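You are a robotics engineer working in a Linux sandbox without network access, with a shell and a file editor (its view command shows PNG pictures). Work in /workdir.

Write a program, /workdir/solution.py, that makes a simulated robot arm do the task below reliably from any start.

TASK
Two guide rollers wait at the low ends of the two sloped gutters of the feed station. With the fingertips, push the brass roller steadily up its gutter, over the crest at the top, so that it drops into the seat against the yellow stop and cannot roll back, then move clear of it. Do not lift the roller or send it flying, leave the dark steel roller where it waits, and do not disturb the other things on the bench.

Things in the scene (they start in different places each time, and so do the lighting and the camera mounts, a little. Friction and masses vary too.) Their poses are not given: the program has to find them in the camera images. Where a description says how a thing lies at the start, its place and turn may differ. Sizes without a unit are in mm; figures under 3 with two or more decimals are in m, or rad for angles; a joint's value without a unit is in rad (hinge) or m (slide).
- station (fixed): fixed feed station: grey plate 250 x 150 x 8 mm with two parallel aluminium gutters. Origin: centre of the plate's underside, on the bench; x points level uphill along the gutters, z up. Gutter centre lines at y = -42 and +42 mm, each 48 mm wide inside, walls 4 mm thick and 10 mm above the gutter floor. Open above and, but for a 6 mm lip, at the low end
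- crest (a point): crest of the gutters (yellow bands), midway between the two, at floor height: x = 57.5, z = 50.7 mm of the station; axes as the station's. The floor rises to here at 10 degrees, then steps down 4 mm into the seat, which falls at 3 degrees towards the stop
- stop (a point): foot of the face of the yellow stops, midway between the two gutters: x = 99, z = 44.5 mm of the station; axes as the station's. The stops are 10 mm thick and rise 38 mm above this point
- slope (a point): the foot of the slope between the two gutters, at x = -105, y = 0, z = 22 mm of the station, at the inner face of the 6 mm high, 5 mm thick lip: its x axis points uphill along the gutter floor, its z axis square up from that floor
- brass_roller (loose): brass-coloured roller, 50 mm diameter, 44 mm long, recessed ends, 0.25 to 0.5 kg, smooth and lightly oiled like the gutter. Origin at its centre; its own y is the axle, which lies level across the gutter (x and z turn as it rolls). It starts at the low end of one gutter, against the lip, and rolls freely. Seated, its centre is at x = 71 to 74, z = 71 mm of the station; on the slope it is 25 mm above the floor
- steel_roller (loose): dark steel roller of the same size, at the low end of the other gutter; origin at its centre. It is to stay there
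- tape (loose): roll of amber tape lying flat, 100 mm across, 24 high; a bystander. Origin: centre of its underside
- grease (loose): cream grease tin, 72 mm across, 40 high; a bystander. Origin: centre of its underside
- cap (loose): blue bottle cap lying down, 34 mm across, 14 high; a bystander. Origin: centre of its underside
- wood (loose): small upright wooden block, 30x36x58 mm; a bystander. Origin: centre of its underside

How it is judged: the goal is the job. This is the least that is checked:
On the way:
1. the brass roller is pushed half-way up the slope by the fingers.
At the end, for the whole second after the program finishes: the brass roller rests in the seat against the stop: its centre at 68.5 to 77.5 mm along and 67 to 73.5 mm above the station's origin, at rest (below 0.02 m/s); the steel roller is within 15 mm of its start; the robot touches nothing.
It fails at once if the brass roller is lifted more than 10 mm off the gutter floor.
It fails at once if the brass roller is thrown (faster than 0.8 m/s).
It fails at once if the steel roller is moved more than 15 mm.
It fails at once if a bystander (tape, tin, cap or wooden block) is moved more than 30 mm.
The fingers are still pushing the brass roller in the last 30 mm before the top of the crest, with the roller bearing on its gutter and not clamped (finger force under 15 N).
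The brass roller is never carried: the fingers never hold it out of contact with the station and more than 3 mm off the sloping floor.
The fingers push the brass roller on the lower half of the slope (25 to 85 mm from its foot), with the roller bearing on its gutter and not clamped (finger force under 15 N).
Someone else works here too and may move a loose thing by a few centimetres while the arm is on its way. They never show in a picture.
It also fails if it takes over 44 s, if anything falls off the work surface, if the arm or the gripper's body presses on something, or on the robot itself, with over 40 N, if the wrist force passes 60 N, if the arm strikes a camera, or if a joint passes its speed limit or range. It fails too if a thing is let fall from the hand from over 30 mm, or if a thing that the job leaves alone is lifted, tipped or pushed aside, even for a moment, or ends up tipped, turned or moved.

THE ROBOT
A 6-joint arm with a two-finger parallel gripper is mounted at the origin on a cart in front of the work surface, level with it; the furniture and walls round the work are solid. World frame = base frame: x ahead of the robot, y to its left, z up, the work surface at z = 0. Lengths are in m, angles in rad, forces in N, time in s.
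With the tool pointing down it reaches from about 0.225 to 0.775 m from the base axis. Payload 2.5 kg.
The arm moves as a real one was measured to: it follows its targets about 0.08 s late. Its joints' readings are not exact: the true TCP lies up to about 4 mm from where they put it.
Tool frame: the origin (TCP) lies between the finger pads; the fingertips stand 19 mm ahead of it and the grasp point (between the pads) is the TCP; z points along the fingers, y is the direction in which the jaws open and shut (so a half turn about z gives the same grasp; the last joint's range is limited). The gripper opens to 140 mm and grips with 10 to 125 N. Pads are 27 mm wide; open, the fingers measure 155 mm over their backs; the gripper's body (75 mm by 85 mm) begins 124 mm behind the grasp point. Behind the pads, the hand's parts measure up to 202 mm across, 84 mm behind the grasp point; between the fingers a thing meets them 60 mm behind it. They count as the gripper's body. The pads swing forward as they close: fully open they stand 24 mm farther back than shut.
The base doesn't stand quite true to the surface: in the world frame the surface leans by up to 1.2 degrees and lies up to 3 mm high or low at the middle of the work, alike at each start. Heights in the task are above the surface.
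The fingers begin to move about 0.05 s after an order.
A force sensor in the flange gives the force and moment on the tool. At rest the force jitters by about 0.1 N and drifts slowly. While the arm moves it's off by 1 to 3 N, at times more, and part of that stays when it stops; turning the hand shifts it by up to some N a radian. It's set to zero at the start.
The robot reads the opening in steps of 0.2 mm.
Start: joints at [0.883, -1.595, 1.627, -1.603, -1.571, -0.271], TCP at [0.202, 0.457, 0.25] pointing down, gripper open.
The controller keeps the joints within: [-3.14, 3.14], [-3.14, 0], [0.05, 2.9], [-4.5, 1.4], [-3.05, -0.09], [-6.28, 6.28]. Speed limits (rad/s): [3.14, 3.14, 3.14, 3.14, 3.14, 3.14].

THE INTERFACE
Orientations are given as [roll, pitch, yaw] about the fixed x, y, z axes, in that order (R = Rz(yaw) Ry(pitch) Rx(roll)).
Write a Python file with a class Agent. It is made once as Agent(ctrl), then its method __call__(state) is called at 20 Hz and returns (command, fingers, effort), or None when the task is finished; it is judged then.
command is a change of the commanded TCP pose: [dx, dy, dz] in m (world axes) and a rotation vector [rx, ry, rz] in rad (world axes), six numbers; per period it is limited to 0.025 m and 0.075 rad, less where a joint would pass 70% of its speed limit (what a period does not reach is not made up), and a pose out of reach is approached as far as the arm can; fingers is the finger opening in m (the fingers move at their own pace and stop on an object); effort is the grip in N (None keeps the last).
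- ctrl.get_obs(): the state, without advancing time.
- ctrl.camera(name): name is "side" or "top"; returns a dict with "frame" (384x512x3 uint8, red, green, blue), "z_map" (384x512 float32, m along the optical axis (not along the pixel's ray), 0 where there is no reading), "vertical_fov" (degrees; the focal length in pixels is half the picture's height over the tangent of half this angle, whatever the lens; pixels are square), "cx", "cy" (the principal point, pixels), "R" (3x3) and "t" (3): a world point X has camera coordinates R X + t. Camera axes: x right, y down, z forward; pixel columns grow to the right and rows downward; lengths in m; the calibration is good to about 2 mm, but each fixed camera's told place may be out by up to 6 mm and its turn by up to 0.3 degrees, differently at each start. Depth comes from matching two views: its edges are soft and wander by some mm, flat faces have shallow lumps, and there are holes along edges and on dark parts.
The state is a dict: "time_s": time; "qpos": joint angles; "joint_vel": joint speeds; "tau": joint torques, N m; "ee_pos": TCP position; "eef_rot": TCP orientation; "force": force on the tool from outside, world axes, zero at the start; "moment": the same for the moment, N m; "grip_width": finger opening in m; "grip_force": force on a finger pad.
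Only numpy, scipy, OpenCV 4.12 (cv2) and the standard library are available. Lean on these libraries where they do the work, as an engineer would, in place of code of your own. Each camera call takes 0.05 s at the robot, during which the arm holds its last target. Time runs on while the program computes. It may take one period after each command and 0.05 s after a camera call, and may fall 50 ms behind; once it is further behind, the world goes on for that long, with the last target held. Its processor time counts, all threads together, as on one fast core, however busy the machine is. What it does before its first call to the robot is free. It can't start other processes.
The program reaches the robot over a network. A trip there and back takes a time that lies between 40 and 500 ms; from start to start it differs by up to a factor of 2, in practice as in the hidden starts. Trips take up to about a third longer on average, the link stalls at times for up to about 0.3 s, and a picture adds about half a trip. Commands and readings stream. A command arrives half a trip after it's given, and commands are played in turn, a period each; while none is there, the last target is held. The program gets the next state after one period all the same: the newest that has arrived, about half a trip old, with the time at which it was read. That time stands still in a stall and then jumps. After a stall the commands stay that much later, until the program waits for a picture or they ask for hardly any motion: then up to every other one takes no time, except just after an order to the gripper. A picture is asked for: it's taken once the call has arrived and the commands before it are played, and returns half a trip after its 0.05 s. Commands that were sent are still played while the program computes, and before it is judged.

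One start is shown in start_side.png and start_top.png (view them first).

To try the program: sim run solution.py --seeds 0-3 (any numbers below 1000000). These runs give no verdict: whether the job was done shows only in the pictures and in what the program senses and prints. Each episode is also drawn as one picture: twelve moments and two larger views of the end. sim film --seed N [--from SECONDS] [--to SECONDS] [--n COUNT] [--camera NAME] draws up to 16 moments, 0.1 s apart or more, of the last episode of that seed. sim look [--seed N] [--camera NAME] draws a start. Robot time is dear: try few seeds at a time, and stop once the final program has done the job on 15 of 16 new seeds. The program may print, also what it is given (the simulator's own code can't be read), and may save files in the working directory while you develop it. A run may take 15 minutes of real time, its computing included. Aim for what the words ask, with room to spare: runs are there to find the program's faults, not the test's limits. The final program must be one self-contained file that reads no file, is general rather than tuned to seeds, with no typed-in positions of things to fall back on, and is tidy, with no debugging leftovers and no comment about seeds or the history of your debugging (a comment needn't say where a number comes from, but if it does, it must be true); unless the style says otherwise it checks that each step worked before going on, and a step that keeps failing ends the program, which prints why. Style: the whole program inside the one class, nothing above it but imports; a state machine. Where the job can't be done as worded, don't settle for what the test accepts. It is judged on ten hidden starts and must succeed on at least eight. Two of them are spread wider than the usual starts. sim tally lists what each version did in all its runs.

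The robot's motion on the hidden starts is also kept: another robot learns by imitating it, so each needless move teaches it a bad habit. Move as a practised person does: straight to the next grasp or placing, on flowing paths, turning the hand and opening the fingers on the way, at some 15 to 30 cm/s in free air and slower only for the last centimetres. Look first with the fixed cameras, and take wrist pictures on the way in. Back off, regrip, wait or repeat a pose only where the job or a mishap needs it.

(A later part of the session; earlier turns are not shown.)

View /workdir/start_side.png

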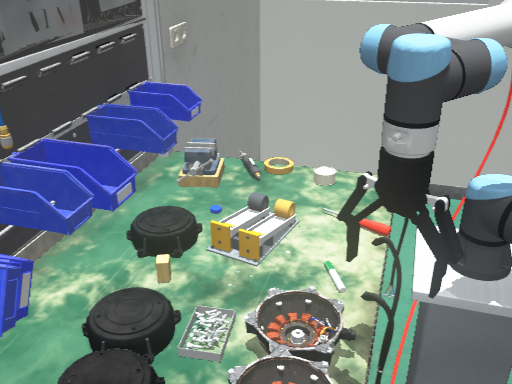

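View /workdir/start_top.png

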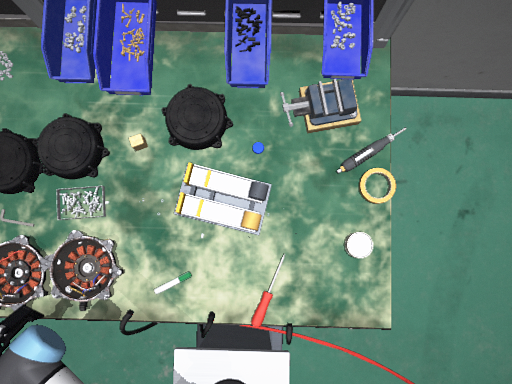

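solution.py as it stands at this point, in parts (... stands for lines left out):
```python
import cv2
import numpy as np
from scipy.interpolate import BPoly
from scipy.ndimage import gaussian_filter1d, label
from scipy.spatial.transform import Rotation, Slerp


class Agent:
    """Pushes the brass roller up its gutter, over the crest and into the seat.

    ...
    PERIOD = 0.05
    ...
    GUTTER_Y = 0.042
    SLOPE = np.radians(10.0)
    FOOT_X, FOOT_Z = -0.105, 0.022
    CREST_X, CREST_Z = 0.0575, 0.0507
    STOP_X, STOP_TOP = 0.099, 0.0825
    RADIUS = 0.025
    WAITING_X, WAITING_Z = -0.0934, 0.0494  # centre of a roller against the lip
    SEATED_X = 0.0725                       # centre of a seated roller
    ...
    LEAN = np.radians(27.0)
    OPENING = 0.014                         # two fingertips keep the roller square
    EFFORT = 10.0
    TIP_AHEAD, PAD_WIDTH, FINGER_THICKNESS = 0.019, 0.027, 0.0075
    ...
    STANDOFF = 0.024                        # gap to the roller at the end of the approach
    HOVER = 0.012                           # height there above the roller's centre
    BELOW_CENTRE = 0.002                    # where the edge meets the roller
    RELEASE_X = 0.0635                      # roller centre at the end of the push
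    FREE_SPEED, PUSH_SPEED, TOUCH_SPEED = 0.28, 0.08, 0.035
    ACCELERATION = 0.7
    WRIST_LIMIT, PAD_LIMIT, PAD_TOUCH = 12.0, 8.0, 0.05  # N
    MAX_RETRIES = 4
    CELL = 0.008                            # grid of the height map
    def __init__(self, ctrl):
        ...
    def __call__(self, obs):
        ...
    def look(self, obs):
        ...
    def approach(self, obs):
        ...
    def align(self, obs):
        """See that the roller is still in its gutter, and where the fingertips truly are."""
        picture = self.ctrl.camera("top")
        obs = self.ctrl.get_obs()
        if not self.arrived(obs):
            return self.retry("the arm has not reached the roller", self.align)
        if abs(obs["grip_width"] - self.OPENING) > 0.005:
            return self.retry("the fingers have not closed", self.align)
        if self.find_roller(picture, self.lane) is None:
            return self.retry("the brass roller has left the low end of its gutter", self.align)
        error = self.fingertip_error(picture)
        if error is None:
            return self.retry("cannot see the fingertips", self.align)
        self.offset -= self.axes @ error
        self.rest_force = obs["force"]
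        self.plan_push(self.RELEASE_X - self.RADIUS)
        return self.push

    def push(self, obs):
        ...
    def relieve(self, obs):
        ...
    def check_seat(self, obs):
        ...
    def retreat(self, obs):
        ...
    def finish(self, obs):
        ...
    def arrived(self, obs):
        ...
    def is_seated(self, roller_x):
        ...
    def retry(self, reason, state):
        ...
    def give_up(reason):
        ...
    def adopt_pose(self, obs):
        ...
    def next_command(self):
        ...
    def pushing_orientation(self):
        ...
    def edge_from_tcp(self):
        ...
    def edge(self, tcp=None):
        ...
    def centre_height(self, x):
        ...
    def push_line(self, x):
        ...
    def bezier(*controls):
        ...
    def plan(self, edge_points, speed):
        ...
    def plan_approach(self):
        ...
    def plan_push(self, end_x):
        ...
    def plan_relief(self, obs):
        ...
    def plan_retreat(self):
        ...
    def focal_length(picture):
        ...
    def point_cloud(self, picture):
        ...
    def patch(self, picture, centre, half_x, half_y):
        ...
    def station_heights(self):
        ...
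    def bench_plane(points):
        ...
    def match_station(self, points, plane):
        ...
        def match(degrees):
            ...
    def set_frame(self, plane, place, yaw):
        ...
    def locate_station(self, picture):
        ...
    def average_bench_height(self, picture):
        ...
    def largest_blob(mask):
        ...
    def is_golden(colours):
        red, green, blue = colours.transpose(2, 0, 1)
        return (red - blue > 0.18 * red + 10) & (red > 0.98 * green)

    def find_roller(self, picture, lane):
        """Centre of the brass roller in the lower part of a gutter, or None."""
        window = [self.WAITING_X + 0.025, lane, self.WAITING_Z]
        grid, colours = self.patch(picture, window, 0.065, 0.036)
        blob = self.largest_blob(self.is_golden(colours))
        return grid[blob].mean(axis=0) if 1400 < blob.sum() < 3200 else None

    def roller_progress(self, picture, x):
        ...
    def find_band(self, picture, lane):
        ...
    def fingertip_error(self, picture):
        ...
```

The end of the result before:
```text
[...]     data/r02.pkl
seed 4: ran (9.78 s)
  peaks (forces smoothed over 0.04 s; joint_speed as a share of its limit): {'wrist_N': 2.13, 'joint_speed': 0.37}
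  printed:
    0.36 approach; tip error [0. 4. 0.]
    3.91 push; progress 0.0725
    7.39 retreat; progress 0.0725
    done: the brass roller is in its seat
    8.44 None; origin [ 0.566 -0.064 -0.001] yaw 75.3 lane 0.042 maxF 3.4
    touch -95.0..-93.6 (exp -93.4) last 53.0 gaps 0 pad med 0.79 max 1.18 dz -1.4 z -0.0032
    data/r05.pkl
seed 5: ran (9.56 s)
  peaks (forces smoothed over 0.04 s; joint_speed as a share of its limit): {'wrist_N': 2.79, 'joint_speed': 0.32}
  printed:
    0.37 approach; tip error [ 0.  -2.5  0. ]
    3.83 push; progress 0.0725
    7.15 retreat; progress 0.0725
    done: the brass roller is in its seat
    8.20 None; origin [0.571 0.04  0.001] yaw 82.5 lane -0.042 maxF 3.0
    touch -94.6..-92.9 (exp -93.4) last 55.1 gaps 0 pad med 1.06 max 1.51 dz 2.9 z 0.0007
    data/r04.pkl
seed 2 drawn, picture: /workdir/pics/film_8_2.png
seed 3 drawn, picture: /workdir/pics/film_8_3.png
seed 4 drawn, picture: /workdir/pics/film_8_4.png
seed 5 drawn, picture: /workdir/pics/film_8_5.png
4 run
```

```bash
cd /workdir; cat > stress.py <<'E'
import pickle,glob,numpy as np
from scipy.spatial.transform import Rotation as Ro
from solution import Agent
rng=np.random.default_rng(0)
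for f in sorted(glob.glob('data/r*.pkl'))[2:]:
    d=pickle.load(open(f,'rb')); tops=[x for x in d['pics'] if x[0]=='top']; out=[]
    for gain,tint in ((1,0),(.45,0),(.7,.08),(.7,-.08),(1.15,0),(1.3,0),(1.1,.06),(1.1,-.06)):
        Q=Ro.from_euler('z',rng.uniform(-1,1)).as_matrix(); c=np.r_[d['origin'][:2],0]; sh=np.r_[rng.uniform(-.15,.15,2),0]
        T=lambda X:Q@(X-c)+c+sh
        def mod(p):
            p=dict(p); p['frame']=np.clip(p['frame']*gain*np.array([1+tint,1,1-tint]),0,255).astype('u1')
            C=T(-p['R'].T@p['t']); p['R']=p['R']@Q.T; p['t']=-p['R']@C; return p
        a=Agent(None)
        if not a.locate_station(mod(tops[0][1])): out.append('FAIL'); continue
        e=np.linalg.norm(a.origin-T(d['origin'])); a.position=T(tops[1][2]['ee_pos'])
        fe=a.fingertip_error(mod(tops[1][1]))
        out.append('%.1f %s %s %s'%(e*1e3,None if fe is None else np.round(fe[:2]*1e3),a.is_seated(a.roller_progress(mod(tops[2][1]),.0635)),a.is_seated(a.roller_progress(mod(tops[-1][1]),.0725))))
    print(f,' | '.join(out).replace('True','T'))
E
python3 stress.py
cat solution.py devtail.py | sed 's/self.plan_push(self.RELEASE_X - self.RADIUS)/self.plan_push(self.RELEASE_X - self.RADIUS - 0.014)/' > dev_short.py; sim run dev_short.py --seeds 6
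```

```text
data/r02.pkl 0.1 [-5. -3.] T T | 0.1 [-4. -3.] T T | 0.1 [-5. -3.] T T | 0.3 [-5. -3.] False False | 0.3 [-5. -3.] T T | 0.4 [-5. -3.] T T | 0.2 [-5. -3.] T T | 0.2 [-5. -3.] T T
data/r03.pkl 0.2 [ 2. -7.] T T | 0.7 [ 3. -8.] False False | 0.3 [ 2. -8.] T T | FAIL | 2.0 [ 2. -7.] False False | FAIL | 0.7 [ 2. -7.] False T | 1.9 [ 2. -7.] False False
data/r04.pkl 0.1 [ 0. -2.] T T | 0.2 [ 3. -1.] T T | 0.0 [ 0. -2.] T T | FAIL | 0.4 [-1. -3.] T T | 0.6 [-1. -2.] False T | 0.1 [-1. -3.] T T | 0.3 [ 0. -2.] T T
data/r05.pkl 0.2 [0. 4.] T T | 0.4 [1. 4.] T T | 0.3 [0. 3.] T T | 0.3 [0. 4.] False False | 0.1 [0. 3.] T T | 0.3 [-1.  4.] T T | 0.0 [0. 4.] T T | 0.1 [0. 3.] T T
seed 6: ran (9.82 s)
  peaks (forces smoothed over 0.04 s; joint_speed as a share of its limit): {'wrist_N': 3.78, 'joint_speed': 0.34}
  printed:
    0.28 approach; tip error [-2. -5.  0.]
    3.82 push; progress 0.04850000000000001
    RETRY the roller does not go over the crest
    progress 0.0725
    7.48 retreat; progress 0.0725
    done: the brass roller is in its seat
    8.49 None; origin [0.538 0.062 0.   ] yaw 86.1 lane -0.042 maxF 3.9
    touch -94.5..-92.9 (exp -93.4) last 56.5 gaps 0 pad med 1.14 max 1.49 dz 4.6 z 0.0016
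    data/r06.pkl
seed 6 drawn, picture: /workdir/pics/film_9_6.png
1 run
```

```bash
cd /workdir; python3 - <<'E'
s=open('solution.py').read()
def rep(a,b):
    global s
    assert s.count(a)==1,a
    s=s.replace(a,b)
rep('''        red, green, blue = colours.transpose(2, 0, 1)
        return (red - blue > 0.18 * red + 10) & (red > 0.98 * green)
''','''        red, blue = colours[..., 0], colours[..., 2]
        return red - blue > 0.15 * red + 8
''')
rep('''        blob = self.largest_blob(self.is_golden(colours))
''','''        # Its flanks are redder than the bench's stains; closing bridges the highlight.
        flanks = self.is_golden(colours) & (colours[..., 0] > 1.07 * colours[..., 1])
        closed = cv2.morphologyEx(flanks.astype(np.uint8), cv2.MORPH_CLOSE, np.ones((41, 1)),
                                  borderType=cv2.BORDER_CONSTANT, borderValue=0)
        blob = self.largest_blob(closed > 0)
''')
open('solution.py','w').write(s)
E
python3 stress.py
```

```text
data/r02.pkl 2.7 [-5. -3.] T T | 1.8 [-4. -3.] T T | 5.2 [-5. -3.] T T | 1.7 [-5. -3.] T T | 3.7 [-5. -3.] T T | 1.5 [-5. -2.] T T | 4.2 [-5. -3.] T T | 0.8 [-5. -3.] T T
data/r03.pkl 0.9 [ 2. -7.] T T | 2.3 [ 3. -8.] T T | 2.0 [ 2. -8.] T T | FAIL | FAIL | FAIL | FAIL | FAIL
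data/r04.pkl 0.4 [ 0. -2.] T T | 1.6 [ 3. -1.] T T | 2.9 [ 0. -2.] T T | 2.2 [ 1. -2.] T T | 0.9 [-1. -2.] T T | FAIL | 1.9 [-1. -2.] T T | 3.0 [ 0. -2.] T T
data/r05.pkl 1.8 [0. 4.] T T | 0.3 [1. 4.] T T | 1.3 [0. 3.] T T | 1.3 [0. 4.] T T | 2.2 [0. 3.] T T | 2.2 [-1.  4.] T T | 2.7 [0. 4.] T T | 2.8 [0. 4.] T T
data/r06.pkl 3.0 [-2. -4.] False T | 2.4 None False T | 2.3 [-1. -4.] False T | 2.4 [-1. -4.] False T | 2.6 [-2. -4.] False T | 0.2 [-2. -4.] False T | 1.9 [-2. -5.] False T | 0.5 [-2. -5.] False T
```

```bash
cd /workdir; cat > v2.py <<'E'
import pickle,glob,numpy as np,cv2
from solution import Agent
rows=[]
for f in sorted(glob.glob('data/r*.pkl')):
    d=pickle.load(open(f,'rb')); a=Agent(None); a.origin,a.axes,a.lane=d['origin'],d['axes'],d['lane']
    g,c=a.patch(d['pics'][0][1],[a.WAITING_X+.01,a.lane,a.WAITING_Z],.065,.036)
    r,gr,b=c.transpose(2,0,1); G=lambda m:np.dstack([np.clip(m,0,255)]*3)
    rows.append(np.hstack([x.transpose(1,0,2) for x in (c[...,::-1],G((r-b)*2),G((r-b)/r*400),G(128+(r-gr)*4),G(a.is_golden(c)*255))]))
    print(c[33:80:6,36].astype(int).tolist(),c[100,36])
cv2.imwrite('m.png',cv2.resize(np.vstack(rows).astype('u1'),None,fx=2,fy=2))
E
python3 v2.py
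```

View /workdir/m.png

```text
[[220, 165, 90], [244, 199, 114], [251, 217, 123], [253, 227, 131], [252, 225, 129], [249, 214, 122], [239, 190, 108], [215, 161, 91]] [253. 253. 251.]
[[194, 160, 96], [243, 213, 123], [252, 233, 139], [254, 242, 150], [255, 252, 169], [255, 249, 159], [254, 240, 146], [248, 223, 126]] [255. 255. 255.]
[[193, 158, 100], [230, 188, 107], [243, 209, 119], [251, 226, 133], [253, 235, 140], [248, 222, 128], [237, 200, 113], [216, 171, 97]] [254. 254. 254.]
[[167, 131, 74], [232, 188, 106], [252, 226, 130], [255, 244, 149], [255, 254, 179], [255, 255, 187], [255, 249, 158], [254, 239, 141]] [253. 254. 254.]
[[226, 177, 90], [252, 227, 126], [253, 242, 139], [253, 250, 150], [253, 250, 152], [253, 241, 138], [252, 225, 125], [225, 181, 95]] [254. 254. 255.]
[[208, 172, 107], [245, 213, 114], [252, 233, 130], [254, 244, 143], [254, 247, 147], [253, 235, 133], [246, 215, 116], [221, 175, 95]] [254. 254. 254.]
[[170, 144, 96], [228, 191, 119], [244, 217, 133], [251, 231, 146], [252, 238, 151], [250, 227, 142], [240, 211, 130], [215, 179, 113]] [253. 253. 253.]
```

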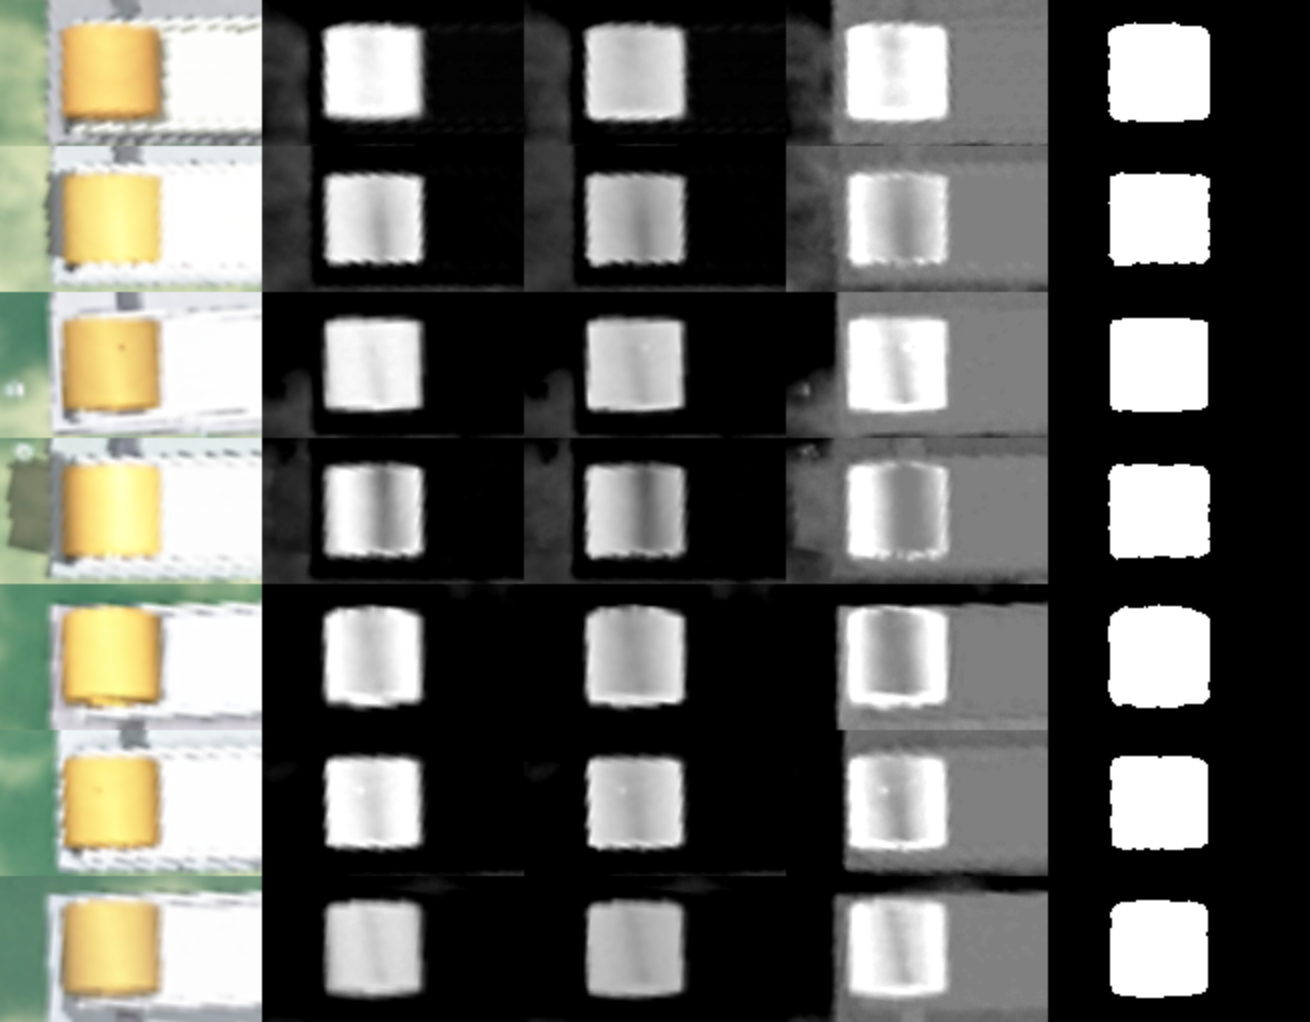

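```bash
cd /workdir; python3 - <<'E'
s=open('solution.py').read()
i=s.index("        # Its flanks"); j=s.index("        return grid[blob].mean(axis=0) if 1400")
s=s[:i]+'''        golden = binary_closing(self.is_golden(colours), np.ones((7, 1)))  # bridge a highlight
        blob = self.largest_blob(golden)
'''+s[j:]
s=s.replace("import gaussian_filter1d","import binary_closing, gaussian_filter1d")
s=s.replace("0.15 * red + 8","0.15 * red + 10")
open('solution.py','w').write(s)
E
python3 stress.py; cat solution.py
```

```text
data/r02.pkl 0.1 [-5. -3.] T T | 0.1 [-4. -3.] T T | 2.3 [-5. -3.] T T | 0.2 [-5. -3.] T T | 0.3 [-5. -3.] T T | 0.4 [-5. -3.] T T | 1.7 [-5. -3.] T T | 0.1 [-5. -3.] T T
data/r03.pkl 0.2 [ 2. -8.] T T | 0.2 [ 3. -8.] False T | 3.1 [ 3. -8.] T T | 1.8 [ 3. -8.] False False | 1.5 [ 2. -7.] False False | 4.1 [ 2. -8.] False False | 1.5 [ 2. -8.] T T | 1.3 [ 2. -7.] False False
data/r04.pkl 0.1 [ 0. -2.] T T | 0.2 [ 3. -1.] T T | 0.1 [ 0. -2.] T T | 0.2 [ 0. -2.] T T | 0.4 [-1. -2.] T T | 0.4 [-1. -2.] T T | 0.2 [-1. -2.] T T | 0.3 [ 0. -2.] T T
data/r05.pkl 0.2 [0. 4.] T T | 0.4 [1. 4.] T T | 0.5 [0. 3.] T T | 0.1 [1. 4.] T T | 0.1 [0. 3.] T T | 0.2 [-1.  3.] T T | 0.1 [0. 4.] T T | 0.2 [0. 3.] T T
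data/r06.pkl 0.0 [-2. -4.] False T | 0.1 None False T | 0.3 [-1. -4.] False T | 0.2 [-1. -5.] False T | 0.1 [-2. -4.] False T | 0.0 [-2. -5.] False T | 0.3 [-2. -5.] False T | 0.1 [-2. -4.] False T
import cv2
import numpy as np
from scipy.interpolate import BPoly
from scipy.ndimage import binary_closing, gaussian_filter1d, label
from scipy.spatial.transform import Rotation, Slerp


class Agent:
    """Pushes the brass roller up its gutter, over the crest and into the seat.

    States: look -> approach -> align -> push -> check_seat -> retreat -> finish.
    The hand leans back as it pushes, so the top camera sees fingertips and roller
    together and its calibration error drops out of the length of the push.
    """

    PERIOD = 0.05

    # The station, in its own frame (m, rad).
    GUTTER_Y = 0.042
    SLOPE = np.radians(10.0)
    FOOT_X, FOOT_Z = -0.105, 0.022
    CREST_X, CREST_Z = 0.0575, 0.0507
    STOP_X, STOP_TOP = 0.099, 0.0825
    RADIUS = 0.025
    WAITING_X, WAITING_Z = -0.0934, 0.0494  # centre of a roller against the lip
    SEATED_X = 0.0725                       # centre of a seated roller

    # The hand.
    LEAN = np.radians(27.0)
    OPENING = 0.014                         # two fingertips keep the roller square
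    EFFORT = 10.0
    TIP_AHEAD, PAD_WIDTH, FINGER_THICKNESS = 0.019, 0.027, 0.0075

    # The motion. Paths are those of the fingertips' leading edge.
    STANDOFF = 0.024                        # gap to the roller at the end of the approach
    HOVER = 0.012                           # height there above the roller's centre
    BELOW_CENTRE = 0.002                    # where the edge meets the roller
    RELEASE_X = 0.0635                      # roller centre at the end of the push
    FREE_SPEED, PUSH_SPEED, TOUCH_SPEED = 0.28, 0.08, 0.035
    ACCELERATION = 0.7
    WRIST_LIMIT, PAD_LIMIT, PAD_TOUCH = 12.0, 8.0, 0.05  # N
    MAX_RETRIES = 4

    CELL = 0.008                            # grid of the height map

    def __init__(self, ctrl):
        self.ctrl = ctrl
        self.state = self.look
        self.failures = {}
        self.path = []                      # TCP poses still to be commanded
        self.position = self.rotation = None  # commanded TCP pose
        self.origin = self.axes = None      # station frame, as the top camera has it
        self.lane = 0.0                     # y of the brass roller's gutter
        self.offset = np.zeros(3)           # from the camera's world to the arm's
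        self.hand = None                    # orientation of the hand while it pushes
        self.rest_force = np.zeros(3)
        self.template = self.station_heights()

    def __call__(self, obs):
        if self.position is None:
            self.adopt_pose(obs)
        while self.state is not None:
            next_state = self.state(obs)
            if next_state == self.state and self.path:
                return self.next_command(), self.OPENING, self.EFFORT
            self.state = next_state
            obs = self.ctrl.get_obs()
        return None

    # ---------------------------------------------------------------- states

    def look(self, obs):
        """Find the station and the brass roller, and plan the way there."""
        if not self.locate_station(self.ctrl.camera("top")):
            return self.retry("cannot find the station with its brass roller", self.look)
        self.average_bench_height(self.ctrl.camera("side"))
        self.hand = self.pushing_orientation()
        self.plan_approach()
        return self.approach

    def approach(self, obs):
        if np.linalg.norm(obs["force"]) > 2 * self.WRIST_LIMIT:
            return self.give_up("the hand met something on its way to the roller")
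        return self.approach if self.path else self.align

    def align(self, obs):
        """See that the roller is still in its gutter, and where the fingertips truly are."""
        picture = self.ctrl.camera("top")
        obs = self.ctrl.get_obs()
        if not self.arrived(obs):
            return self.retry("the arm has not reached the roller", self.align)
        if abs(obs["grip_width"] - self.OPENING) > 0.005:
            return self.retry("the fingers have not closed", self.align)
        if self.find_roller(picture, self.lane) is None:
            return self.retry("the brass roller has left the low end of its gutter", self.align)
        error = self.fingertip_error(picture)
        if error is None:
            return self.retry("cannot see the fingertips", self.align)
        self.offset -= self.axes @ error
        self.rest_force = obs["force"]
        self.plan_push(self.RELEASE_X - self.RADIUS)
        return self.push

    def push(self, obs):
        wrist = np.linalg.norm(obs["force"] - self.rest_force)
        if wrist > self.WRIST_LIMIT or obs["grip_force"] > self.PAD_LIMIT:
            self.plan_relief(obs)
            return self.relieve
        return self.push if self.path else self.check_seat

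    def relieve(self, obs):
        return self.relieve if self.path else self.check_seat

    def check_seat(self, obs):
        """The fingers stay behind the roller until it is seen in the seat."""
        picture = self.ctrl.camera("top")
        edge_x = self.edge()[0]
        roller_x = self.roller_progress(picture, min(edge_x + self.RADIUS, self.SEATED_X))
        if roller_x is None:
            return self.retry("lost sight of the brass roller", self.check_seat)
        if self.is_seated(roller_x):
            self.plan_retreat()
            return self.retreat
        leans_on_fingers = self.ctrl.get_obs()["grip_force"] > self.PAD_TOUCH
        if not leans_on_fingers or roller_x > self.RELEASE_X - 0.002:
            return self.retry("the roller does not settle in the seat", self.check_seat)
        self.plan_push(edge_x + self.RELEASE_X - roller_x)
        return self.retry("the roller does not go over the crest", self.push)

    def retreat(self, obs):
        return self.retreat if self.path else self.finish

    def finish(self, obs):
        picture = self.ctrl.camera("top")
        if not self.arrived(self.ctrl.get_obs()):
            return self.retry("the arm has not moved clear of the roller", self.finish)
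        if not self.is_seated(self.roller_progress(picture, self.SEATED_X)):
            return self.retry("the roller is no longer seen in the seat", self.finish)
        print("done: the brass roller is in its seat")
        return None

    def arrived(self, obs):
        return np.linalg.norm(obs["ee_pos"] - self.position) < 0.005

    def is_seated(self, roller_x):
        return roller_x is not None and roller_x > self.SEATED_X - 0.005

    def retry(self, reason, state):
        self.failures[reason] = self.failures.get(reason, 0) + 1
        return state if self.failures[reason] <= self.MAX_RETRIES else self.give_up(reason)

    @staticmethod
    def give_up(reason):
        print("stopped:", reason)
        return None

    # ---------------------------------------------------------------- motion

    def adopt_pose(self, obs):
        self.position = np.array(obs["ee_pos"], float)
        self.rotation = Rotation.from_euler("xyz", obs["eef_rot"])

    def next_command(self):
        position, rotation = self.path.pop(0)
        command = np.r_[position - self.position, (rotation * self.rotation.inv()).as_rotvec()]
        self.position, self.rotation = position, rotation
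        return command

    def pushing_orientation(self):
        """Fingers side by side across the gutter, pointing down and a little uphill."""
        along, _, up = self.axes.T
        z = np.sin(self.LEAN) * along - np.cos(self.LEAN) * up
        x = np.cos(self.LEAN) * along + np.sin(self.LEAN) * up
        options = [Rotation.from_matrix(np.c_[s * x, np.cross(z, s * x), z]) for s in (1, -1)]
        return min(options, key=lambda r: (r * self.rotation.inv()).magnitude())

    def edge_from_tcp(self):
        """From the TCP to the fingertips' leading edge, in station axes."""
        sin, cos = np.sin(self.LEAN), np.cos(self.LEAN)
        return (self.TIP_AHEAD * np.array([sin, 0, -cos])
                + self.PAD_WIDTH / 2 * np.array([cos, 0, sin]))

    def edge(self, tcp=None):
        """The leading edge in the station's frame, for a TCP (default: the commanded)."""
        tcp = self.position if tcp is None else tcp
        return (tcp - self.offset - self.origin) @ self.axes + self.edge_from_tcp()

    def centre_height(self, x):
        """Height of the roller's centre as it passes x on its way to the crest."""
        rise = (np.minimum(x, self.CREST_X) - self.WAITING_X) * np.tan(self.SLOPE)
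        return self.WAITING_Z + rise

    def push_line(self, x):
        """Points of the line along which the leading edge pushes."""
        z = self.centre_height(x + self.RADIUS) - self.BELOW_CENTRE
        return np.c_[x, np.full_like(x, self.lane), z]

    @staticmethod
    def bezier(*controls):
        return BPoly(np.array(controls)[:, None], [0, 1])(np.linspace(0, 1, 200))

    def plan(self, edge_points, speed):
        """Time a path from rest to rest under a speed limit (one, or one per point)."""
        points = self.origin + self.offset + (edge_points - self.edge_from_tcp()) @ self.axes.T
        steps = np.linalg.norm(np.diff(points, axis=0), axis=1)
        s = np.r_[0, np.cumsum(steps)]
        limit = np.broadcast_to(speed, s.shape).copy()
        limit[[0, -1]] = 0
        v = np.sqrt((limit ** 2 + 2 * self.ACCELERATION * abs(s[:, None] - s)).min(axis=1))
        t = np.r_[0, np.cumsum(2 * steps / (v[1:] + v[:-1]))]
        ticks = np.arange(-self.PERIOD, t[-1] + 2 * self.PERIOD, self.PERIOD)
        travel = gaussian_filter1d(np.interp(ticks, t, s), 1.0, mode="nearest", radius=1)[1:]
        positions = np.column_stack([np.interp(travel, s, axis) for axis in points.T])
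        turn = Slerp([0, 1], Rotation.concatenate([self.rotation, self.hand]))
        self.path = list(zip(positions, turn(np.minimum(travel / (0.9 * s[-1]), 1))))

    def plan_approach(self):
        """One arc: high over the bench and the station, then down behind the roller."""
        start = self.edge()
        goal = np.array([self.WAITING_X - self.RADIUS - self.STANDOFF, self.lane,
                         self.WAITING_Z + self.HOVER])
        midway = np.r_[(start[:2] + goal[:2]) / 2, start[2]]
        self.plan(self.bezier(start, midway, goal + [-0.01, 0, 0.14], goal), self.FREE_SPEED)

    def plan_push(self, end_x):
        """Merge into the push line and follow it, gently at first touch and at the crest."""
        start = self.edge()
        x = np.linspace(start[0], end_x, 200)
        points = self.push_line(x)
        merge = np.clip(1 - (x - x[0]) / min(self.STANDOFF, x[-1] - x[0]), 0, 1) ** 2
        points += merge[:, None] * (start - points[0])
        centre = x + self.RADIUS
        speed = np.interp(
            centre,
            [self.WAITING_X - 0.015, self.WAITING_X - 0.004, self.WAITING_X + 0.003,
             self.WAITING_X + 0.02, self.CREST_X - 0.025, self.CREST_X],
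            [self.PUSH_SPEED, self.TOUCH_SPEED, self.TOUCH_SPEED,
             self.PUSH_SPEED, self.PUSH_SPEED, self.TOUCH_SPEED])
        self.plan(points, speed)

    def plan_relief(self, obs):
        """Draw back to just short of where the fingers were blocked."""
        blocked = self.edge(obs["ee_pos"])
        self.plan(self.bezier(self.edge(), blocked + [-0.005, 0, 0.002]), self.FREE_SPEED)

    def plan_retreat(self):
        start = self.edge()
        self.plan(self.bezier(start, start + [-0.02, 0, 0.015], start + [-0.04, 0, 0.08]),
                  self.FREE_SPEED)

    # ------------------------------------------------------------ perception

    @staticmethod
    def focal_length(picture):
        return picture["frame"].shape[0] / 2 / np.tan(np.radians(picture["vertical_fov"]) / 2)

    def point_cloud(self, picture):
        v, u = 2 * np.array(np.nonzero(picture["z_map"][::2, ::2]))
        f = self.focal_length(picture)
        rays = np.c_[(u - picture["cx"]) / f, (v - picture["cy"]) / f, np.ones(len(u))]
        return (rays * picture["z_map"][v, u, None] - picture["t"]) @ picture["R"]

    def patch(self, picture, centre, half_x, half_y):
        """Colours on a level millimetre grid round a point of the station's frame."""
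        x, y = np.mgrid[-half_x:half_x + 5e-4:1e-3, -half_y:half_y + 5e-4:1e-3]
        grid = np.dstack([x, y, 0 * x]) + centre
        seen = (self.origin + grid @ self.axes.T) @ picture["R"].T + picture["t"]
        pixels = self.focal_length(picture) * seen[..., :2] / seen[..., 2:]
        pixels += [picture["cx"], picture["cy"]]
        colours = cv2.remap(picture["frame"], pixels.astype(np.float32), None, cv2.INTER_LINEAR)
        return grid, colours.astype(float)

    def station_heights(self):
        """Height map of the station with its two waiting rollers (rows y, columns x)."""
        y, x = np.mgrid[-11:12, -17:18] * self.CELL
        across = abs(abs(y) - self.GUTTER_Y)
        gutter = (across < 0.028) & (x > self.FOOT_X - 0.005) & (x < self.STOP_X + 0.01)
        floor = np.minimum(self.FOOT_Z + (x - self.FOOT_X) * np.tan(self.SLOPE), self.CREST_Z)
        bulge = self.RADIUS ** 2 - (x - self.WAITING_X) ** 2
        heights = np.select(
            [(bulge > 0) & (across < 0.022), gutter & (x > self.STOP_X), gutter,
             (abs(x) < 0.125) & (abs(y) < 0.075)],
            [self.WAITING_Z + np.sqrt(abs(bulge)), self.STOP_TOP, floor, 0.008])
        return cv2.GaussianBlur(heights.astype(np.float32), (0, 0), 0.7)

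    @staticmethod
    def bench_plane(points):
        """Coefficients of z = a x + b y + c for the bench."""
        points = points[::3]
        design = np.c_[points[:, :2], np.ones(len(points))]
        plane = np.zeros(3)
        for tolerance in (0.025, 0.012, 0.007, 0.006):
            near = abs(points[:, 2] - design @ plane) < tolerance
            plane = np.linalg.lstsq(design[near], points[near, 2], rcond=None)[0]
        return plane

    def match_station(self, points, plane):
        """Best (score, place, yaw) of the station's height map among the points."""
        size, middle = 128, np.array([0.5, 0.0])  # the bench in front of the arm
        heights = np.clip(points[:, 2] - points[:, :2] @ plane[:2] - plane[2], 0, 0.1)
        cells = np.rint((points[:, :2] - middle) / self.CELL).astype(int) + size // 2
        inside = ((cells >= 0) & (cells < size)).all(axis=1)
        index = cells[inside] @ [1, size]
        total = np.bincount(index, heights[inside], size * size)
        count = np.bincount(index, minlength=size * size)
        height_map = (total / np.maximum(count, 1)).reshape(size, size).astype(np.float32)

        def match(degrees):
            turn = cv2.getRotationMatrix2D((size // 2, size // 2), float(degrees), 1)
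            turned = cv2.warpAffine(height_map, turn, (size, size))
            misfits = cv2.matchTemplate(turned, self.template, cv2.TM_SQDIFF)
            misfit, _, corner, _ = cv2.minMaxLoc(misfits)
            score = 1 - misfit / np.sum(self.template ** 2)
            centre = np.add(corner, np.array(self.template.shape[::-1]) // 2)
            cell = cv2.invertAffineTransform(turn) @ np.r_[centre, 1]
            return score, middle + (cell - size // 2) * self.CELL, degrees

        coarse = max(map(match, range(0, 360, 10)), key=lambda m: m[0])[2]
        score, place, degrees = max(map(match, range(coarse - 4, coarse + 5, 2)),
                                    key=lambda m: m[0])
        return score, place, np.radians(degrees)

    def set_frame(self, plane, place, yaw):
        up = np.r_[-plane[:2], 1]
        along = np.array([np.cos(yaw), np.sin(yaw), plane[:2] @ [np.cos(yaw), np.sin(yaw)]])
        axes = np.c_[along, np.cross(up, along), up]
        self.axes = axes / np.linalg.norm(axes, axis=0)
        self.origin = np.r_[place, plane @ np.r_[place, 1]]

    def locate_station(self, picture):
        """Place the station by its shape, then exactly by the roller and the crest bands."""
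        points = self.point_cloud(picture)
        plane = self.bench_plane(points)
        score, place, yaw = self.match_station(points, plane)
        if score < 0.75:
            return False
        self.set_frame(plane, place, yaw)
        lanes = (-self.GUTTER_Y, self.GUTTER_Y)
        rollers = [self.find_roller(picture, y) for y in lanes]
        found = [(y, roller) for y, roller in zip(lanes, rollers) if roller is not None]
        bands = [self.find_band(picture, y) for y in lanes]
        if len(found) != 1 or any(band is None for band in bands):
            return False
        self.lane, roller = found[0]
        crest = np.mean(bands, axis=0) + [0, self.lane, 0]
        run = crest - roller
        if abs(run[0] - (self.CREST_X - self.WAITING_X)) > 0.02:
            return False
        roller = self.origin + self.axes @ roller
        self.set_frame(plane, place, yaw + np.arctan2(run[1], run[0]))
        self.origin = roller - self.axes @ [self.WAITING_X, self.lane, self.WAITING_Z]
        return True

    def average_bench_height(self, picture):
        """Split the difference between the two cameras on the height of the bench."""
        plane = self.bench_plane(self.point_cloud(picture))
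        difference = plane @ np.r_[self.origin[:2], 1] - self.origin[2]
        if abs(difference) < 0.02:
            self.offset[2] = difference / 2

    @staticmethod
    def largest_blob(mask):
        count, labels, stats, _ = cv2.connectedComponentsWithStats(mask.astype(np.uint8))
        return labels == 1 + stats[1:, cv2.CC_STAT_AREA].argmax() if count > 1 else mask

    @staticmethod
    def is_golden(colours):
        red, blue = colours[..., 0], colours[..., 2]
        return red - blue > 0.15 * red + 10

    def find_roller(self, picture, lane):
        """Centre of the brass roller in the lower part of a gutter, or None."""
        window = [self.WAITING_X + 0.025, lane, self.WAITING_Z]
        grid, colours = self.patch(picture, window, 0.065, 0.036)
        golden = binary_closing(self.is_golden(colours), np.ones((7, 1)))  # bridge a highlight
        blob = self.largest_blob(golden)
        return grid[blob].mean(axis=0) if 1400 < blob.sum() < 3200 else None

    def roller_progress(self, picture, x):
        """x of the roller's centre, from its uphill side; None if it is not near x.

        A seated roller merges with the yellow stop; any other leaves bare floor between.
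        """
        grid, colours = self.patch(picture, [x, self.lane, self.centre_height(x)], 0.045, 0.01)
        runs, _ = label(self.is_golden(colours).mean(axis=1) > 0.5)
        run = runs[len(runs) // 2 + 10]
        covered = grid[runs == run, 0, 0]
        if run == 0 or np.ptp(covered) < self.RADIUS:
            return None
        return min(covered.max() - self.RADIUS, self.SEATED_X)

    def find_band(self, picture, lane):
        """Centre of the yellow band on a gutter's crest, or None."""
        grid, colours = self.patch(picture, [self.CREST_X - 0.005, lane, self.CREST_Z],
                                   0.022, 0.036)
        yellow = colours[..., :2].min(axis=2) - colours[..., 2]
        blob = self.largest_blob(yellow > max(30, 0.55 * yellow.max()))
        return grid[blob].mean(axis=0) if 120 < blob.sum() < 900 else None

    def fingertip_error(self, picture):
        """Where the leading edge is seen less where the arm puts it, or None."""
        expected = self.edge()
        grid, colours = self.patch(picture, expected - [0.005, 0, 0], 0.025, 0.038)
        brightness = colours.max(axis=2)
        parts, _ = label(brightness < np.percentile(brightness, 2) + 25)
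        fingers = grid[(parts > 0) & np.isin(parts, parts[0])]  # they enter from behind
        if len(fingers) == 0:
            return None
        front = fingers[:, 0].max() + 0.001  # the blurred rim is not black
        across = fingers[fingers[:, 0] > front - 0.007, 1]
        error = np.array([front, (across.min() + across.max()) / 2, expected[2]]) - expected
        span_error = np.ptp(across) - self.OPENING - 2 * self.FINGER_THICKNESS
        return error if abs(span_error) < 0.008 and np.abs(error).max() < 0.02 else None
```

```bash
cd /workdir; python3 - <<'E'
s=open('solution.py').read()
def rep(a,b):
    global s
    assert s.count(a)==1,a
    s=s.replace(a,b)
rep('''    def is_golden(colours):
        red, blue = colours[..., 0], colours[..., 2]
        return red - blue > 0.15 * red + 10
''','''    def warmth(colours):
        """0 for white and grey, about 0.5 for brass, less in a highlight."""
        red, blue = colours[..., 0], colours[..., 2]
        return (red - blue) / (red + 30)
''')
rep("binary_closing(self.is_golden(colours), np.ones((7, 1)))","binary_closing(self.warmth(colours) > 0.18, np.ones((7, 1)))")
rep("label(self.is_golden(colours).mean(axis=1) > 0.5)","label(self.warmth(colours).mean(axis=1) > 0.1)")
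rep('''        parts, _ = label(brightness < np.percentile(brightness, 2) + 25)
''','''        black, background = np.percentile(brightness, [2, 80])
        parts, _ = label(brightness < black + min(25, 0.2 * (background - black)))
''')
open('solution.py','w').write(s)
E
python3 stress.py; python3 - <<'E'
import pickle,sys
sys.path.insert(0,'/workdir')
from solution import Agent
d=pickle.load(open('/workdir/data/r06.pkl','rb')); a=Agent(None); a.locate_station(d['pics'][0][1])
print(a.roller_progress([x for x in d['pics'] if x[0]=='top'][2][1],.0495))
E
sim run solution.py --seeds 100-107
```

```text
data/r02.pkl 0.2 [-5. -3.] T T | 0.1 [-5. -3.] T T | 2.5 [-5. -3.] T T | 0.2 [-5. -3.] T T | 0.3 [-5. -3.] T T | 0.4 [-5. -3.] T T | 1.3 [-5. -3.] T T | 0.2 [-5. -3.] T T
data/r03.pkl 0.1 [ 2. -8.] T T | 0.1 [ 2. -8.] T T | 5.9 [ 2. -7.] T T | 1.9 [ 3. -8.] False False | 1.8 [ 2. -7.] T T | 4.4 [ 2. -7.] False False | 1.6 [ 2. -7.] T T | 1.6 [ 2. -7.] False False
data/r04.pkl 0.1 [ 0. -2.] T T | 0.2 [ 0. -2.] T T | 0.1 [ 0. -2.] T T | 0.2 [ 0. -2.] T T | 0.4 [-1. -3.] T T | 0.3 [-1. -2.] T T | 0.2 [-1. -3.] T T | 0.3 [ 0. -2.] T T
data/r05.pkl 0.2 [0. 4.] T T | 0.3 [0. 4.] T T | 0.4 [0. 4.] T T | 0.0 [0. 4.] T T | 0.1 [0. 4.] T T | 0.2 [-1.  4.] T T | 0.1 [0. 4.] T T | 0.2 [0. 4.] T T
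data/r06.pkl 0.0 [-3. -5.] False T | 0.1 [-2. -4.] False T | 0.3 [-2. -5.] T T | 0.1 [-2. -4.] False T | 0.1 [-2. -4.] False T | 0.1 [-2. -4.] False T | 0.3 [-2. -4.] False T | 0.1 [-2. -4.] False T
0.04950000000000001
seed 100: ran (9.99 s)
  peaks (forces smoothed over 0.04 s; joint_speed as a share of its limit): {'wrist_N': 1.88, 'joint_speed': 0.31}
  printed:
    done: the brass roller is in its seat
seed 101: ran (9.69 s)
  peaks (forces smoothed over 0.04 s; joint_speed as a share of its limit): {'wrist_N': 1.95, 'joint_speed': 0.37}
  printed:
    done: the brass roller is in its seat
seed 102: ran (9.13 s)
  peaks (forces smoothed over 0.04 s; joint_speed as a share of its limit): {'wrist_N': 3.41, 'joint_speed': 0.41}
  printed:
    done: the brass roller is in its seat
seed 103: ran (9.12 s)
  peaks (forces smoothed over 0.04 s; joint_speed as a share of its limit): {'wrist_N': 1.29, 'joint_speed': 0.35}
  printed:
    done: the brass roller is in its seat
seed 104: ran (9.77 s)
  peaks (forces smoothed over 0.04 s; joint_speed as a share of its limit): {'wrist_N': 2.29, 'joint_speed': 0.33}
  printed:
    done: the brass roller is in its seat
seed 105: ran (9.12 s)
  peaks (forces smoothed over 0.04 s; joint_speed as a share of its limit): {'wrist_N': 1.56, 'joint_speed': 0.35}
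  printed:
    done: the brass roller is in its seat
seed 106: ran (9.79 s)
  peaks (forces smoothed over 0.04 s; joint_speed as a share of its limit): {'wrist_N': 3.85, 'joint_speed': 0.36}
  printed:
    done: the brass roller is in its seat
seed 107: ran (9.96 s)
  peaks (forces smoothed over 0.04 s; joint_speed as a share of its limit): {'wrist_N': 4.0, 'joint_speed': 0.42}
  printed:
    done: the brass roller is in its seat
seed 100 drawn, picture: /workdir/pics/film_17_100.png
seed 101 drawn, picture: /workdir/pics/film_17_101.png
seed 102 drawn, picture: /workdir/pics/film_17_102.png
seed 103 drawn, picture: /workdir/pics/film_17_103.png
seed 104 drawn, picture: /workdir/pics/film_17_104.png
seed 105 drawn, picture: /workdir/pics/film_17_105.png
seed 106 drawn, picture: /workdir/pics/film_17_106.png
seed 107 drawn, picture: /workdir/pics/film_17_107.png
8 run
```

```bash
cd /workdir; sim run solution.py --seeds 108-115 | grep -v drawn; python3 - <<'E'
import cv2,glob,numpy as np
T=[]
for s in range(100,116):
    im=cv2.imread(glob.glob('pics/film_*_%d.png'%s)[0])
    t=im[675+130:675+330,120:400].copy(); cv2.putText(t,str(s),(3,15),0,.5,(255,255,255),1)
    T.append(cv2.resize(t,None,fx=1.5,fy=1.5,interpolation=cv2.INTER_CUBIC))
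cv2.imwrite('m.png',cv2.convertScaleAbs(np.vstack([np.hstack(T[i:i+4]) for i in range(0,16,4)]),alpha=1.3))
E
sim film --seed 107 --from 3.4 --to 8.4 --n 12 --camera side; sim tally
```

View /workdir/m.png

```text
seed 108: ran (9.86 s)
  peaks (forces smoothed over 0.04 s; joint_speed as a share of its limit): {'wrist_N': 1.93, 'joint_speed': 0.34}
  printed:
    done: the brass roller is in its seat
seed 109: ran (9.9 s)
  peaks (forces smoothed over 0.04 s; joint_speed as a share of its limit): {'wrist_N': 3.06, 'joint_speed': 0.34}
  printed:
    done: the brass roller is in its seat
seed 110: ran (9.4 s)
  peaks (forces smoothed over 0.04 s; joint_speed as a share of its limit): {'wrist_N': 4.18, 'joint_speed': 0.35}
  printed:
    done: the brass roller is in its seat
seed 111: ran (10.37 s)
  peaks (forces smoothed over 0.04 s; joint_speed as a share of its limit): {'wrist_N': 1.67, 'joint_speed': 0.33}
  printed:
    done: the brass roller is in its seat
seed 112: ran (8.84 s)
  peaks (forces smoothed over 0.04 s; joint_speed as a share of its limit): {'wrist_N': 5.34, 'joint_speed': 0.35}
  printed:
    done: the brass roller is in its seat
seed 113: ran (9.64 s)
  peaks (forces smoothed over 0.04 s; joint_speed as a share of its limit): {'wrist_N': 1.4, 'joint_speed': 0.37}
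  printed:
    done: the brass roller is in its seat
seed 114: ran (9.99 s)
  peaks (forces smoothed over 0.04 s; joint_speed as a share of its limit): {'wrist_N': 2.21, 'joint_speed': 0.33}
  printed:
    done: the brass roller is in its seat
seed 115: ran (9.55 s)
  peaks (forces smoothed over 0.04 s; joint_speed as a share of its limit): {'wrist_N': 1.85, 'joint_speed': 0.42}
  printed:
    done: the brass roller is in its seat
8 run
picture: /workdir/pics/part_0_107.png
version 1, grab.py: 2 runs, on seeds 0-1; peak wrist force 0 N, highest fall 0 mm, largest shift of a thing to be left alone 0 mm
version 2, dev.py: 2 runs, on seeds 0-1; peak wrist force 2 N, highest fall 0 mm, largest shift of a thing to be left alone 0 mm
version 3, dev.py: 4 runs, on seeds 2-5; peak wrist force 3 N, highest fall 0 mm, largest shift of a thing to be left alone 0 mm
version 4, dev_short.py: 1 runs, on seeds 6; peak wrist force 4 N, highest fall 0 mm, largest shift of a thing to be left alone 0 mm
version 5, solution.py as it stands: 16 runs, on seeds 100-115; peak wrist force 5 N, highest fall 0 mm, largest shift of a thing to be left alone 0 mm
```

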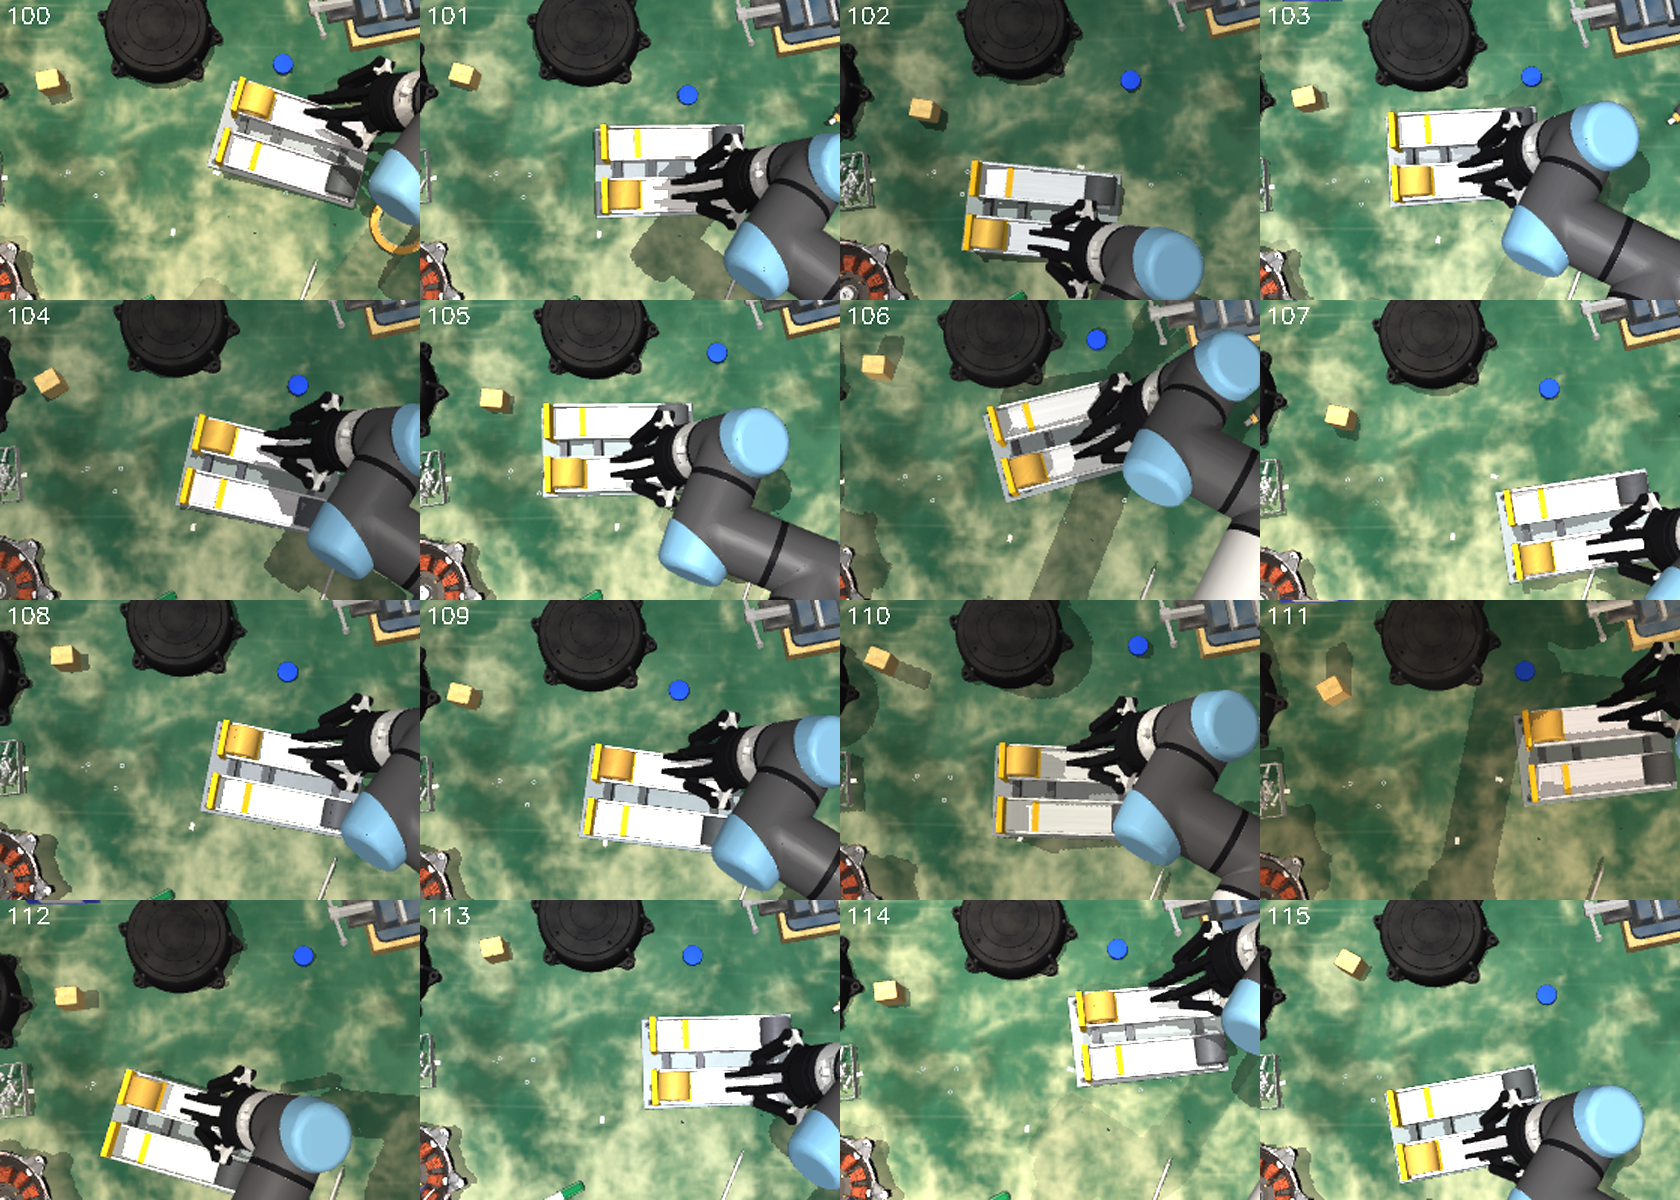

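View /workdir/pics/part_0_107.png

```bash
cd /workdir; sim film --seed 114 --from 3.2 --to 5.2 --n 4 --camera side | tee /tmp/o; cp $(grep -o '/workdir.*png' /tmp/o) m2.png; mkdir -p dev; mv grab.py off.py viz.py v2.py stress.py dev.py dev_short.py devtail.py data dev/
```

View /workdir/m2.png

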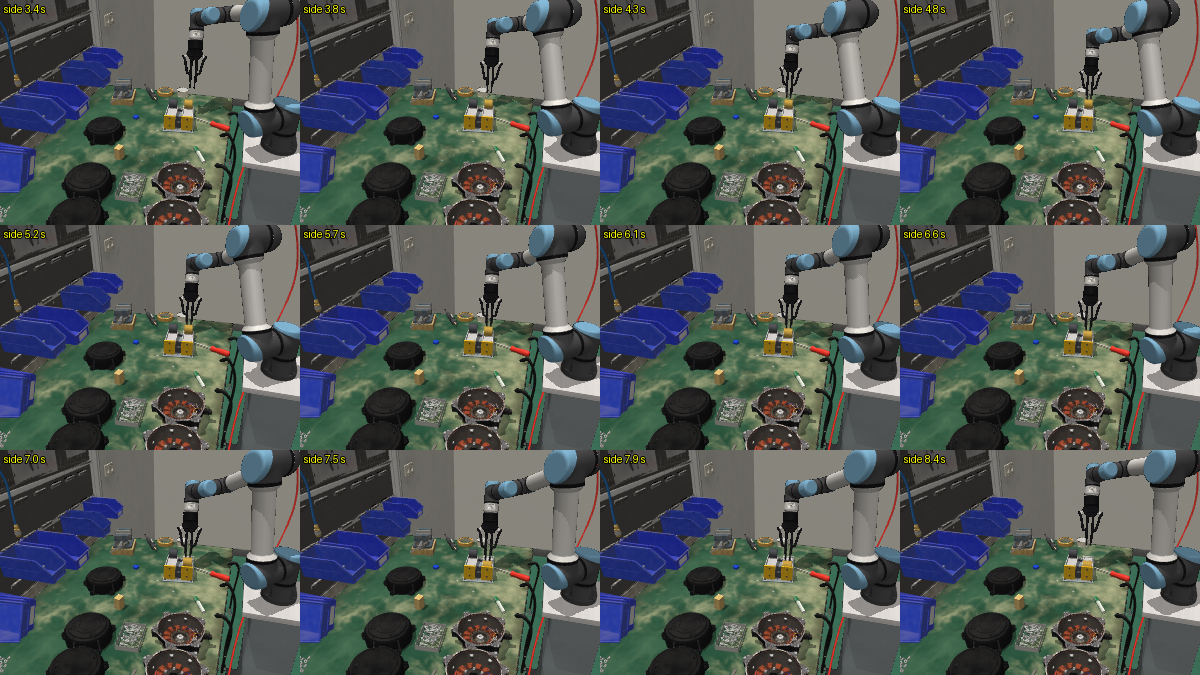

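```text
picture: /workdir/pics/part_1_114.png
```

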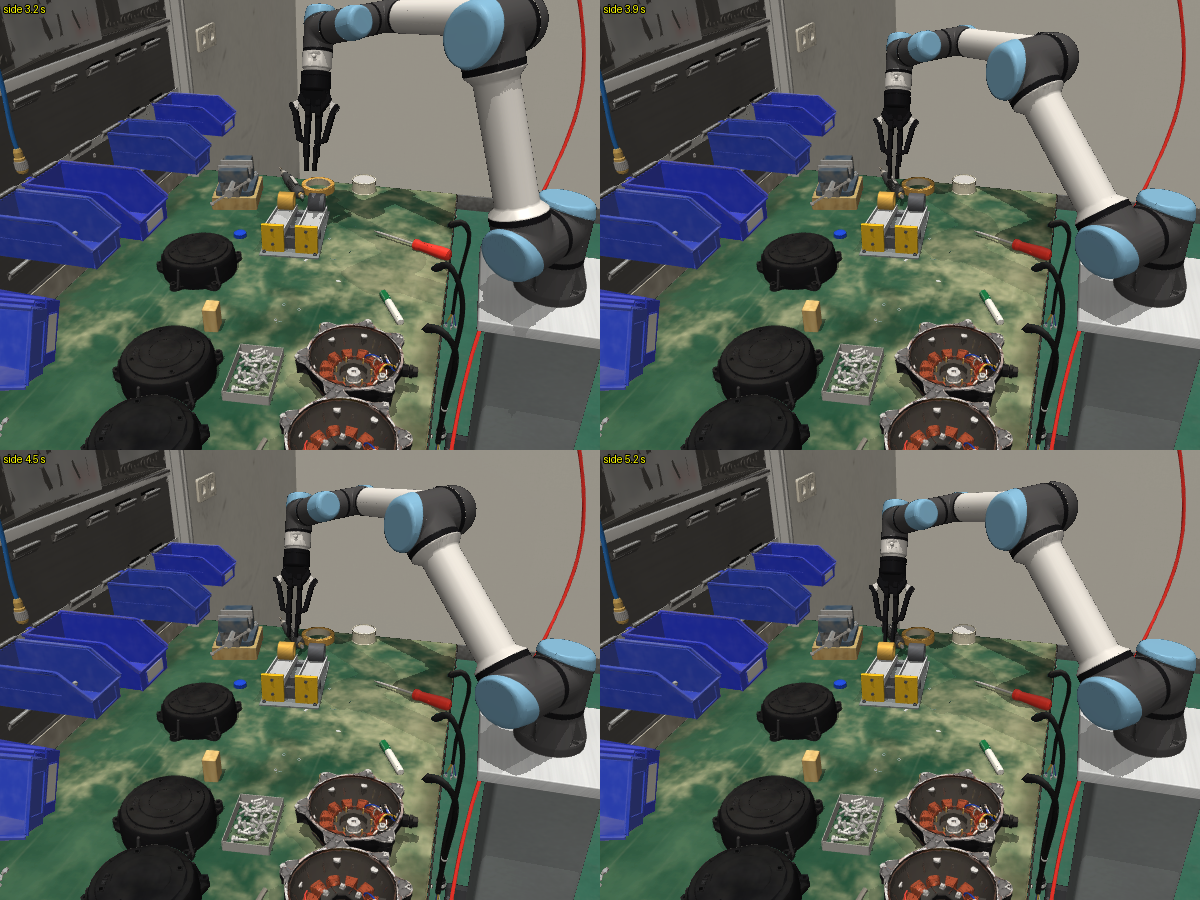

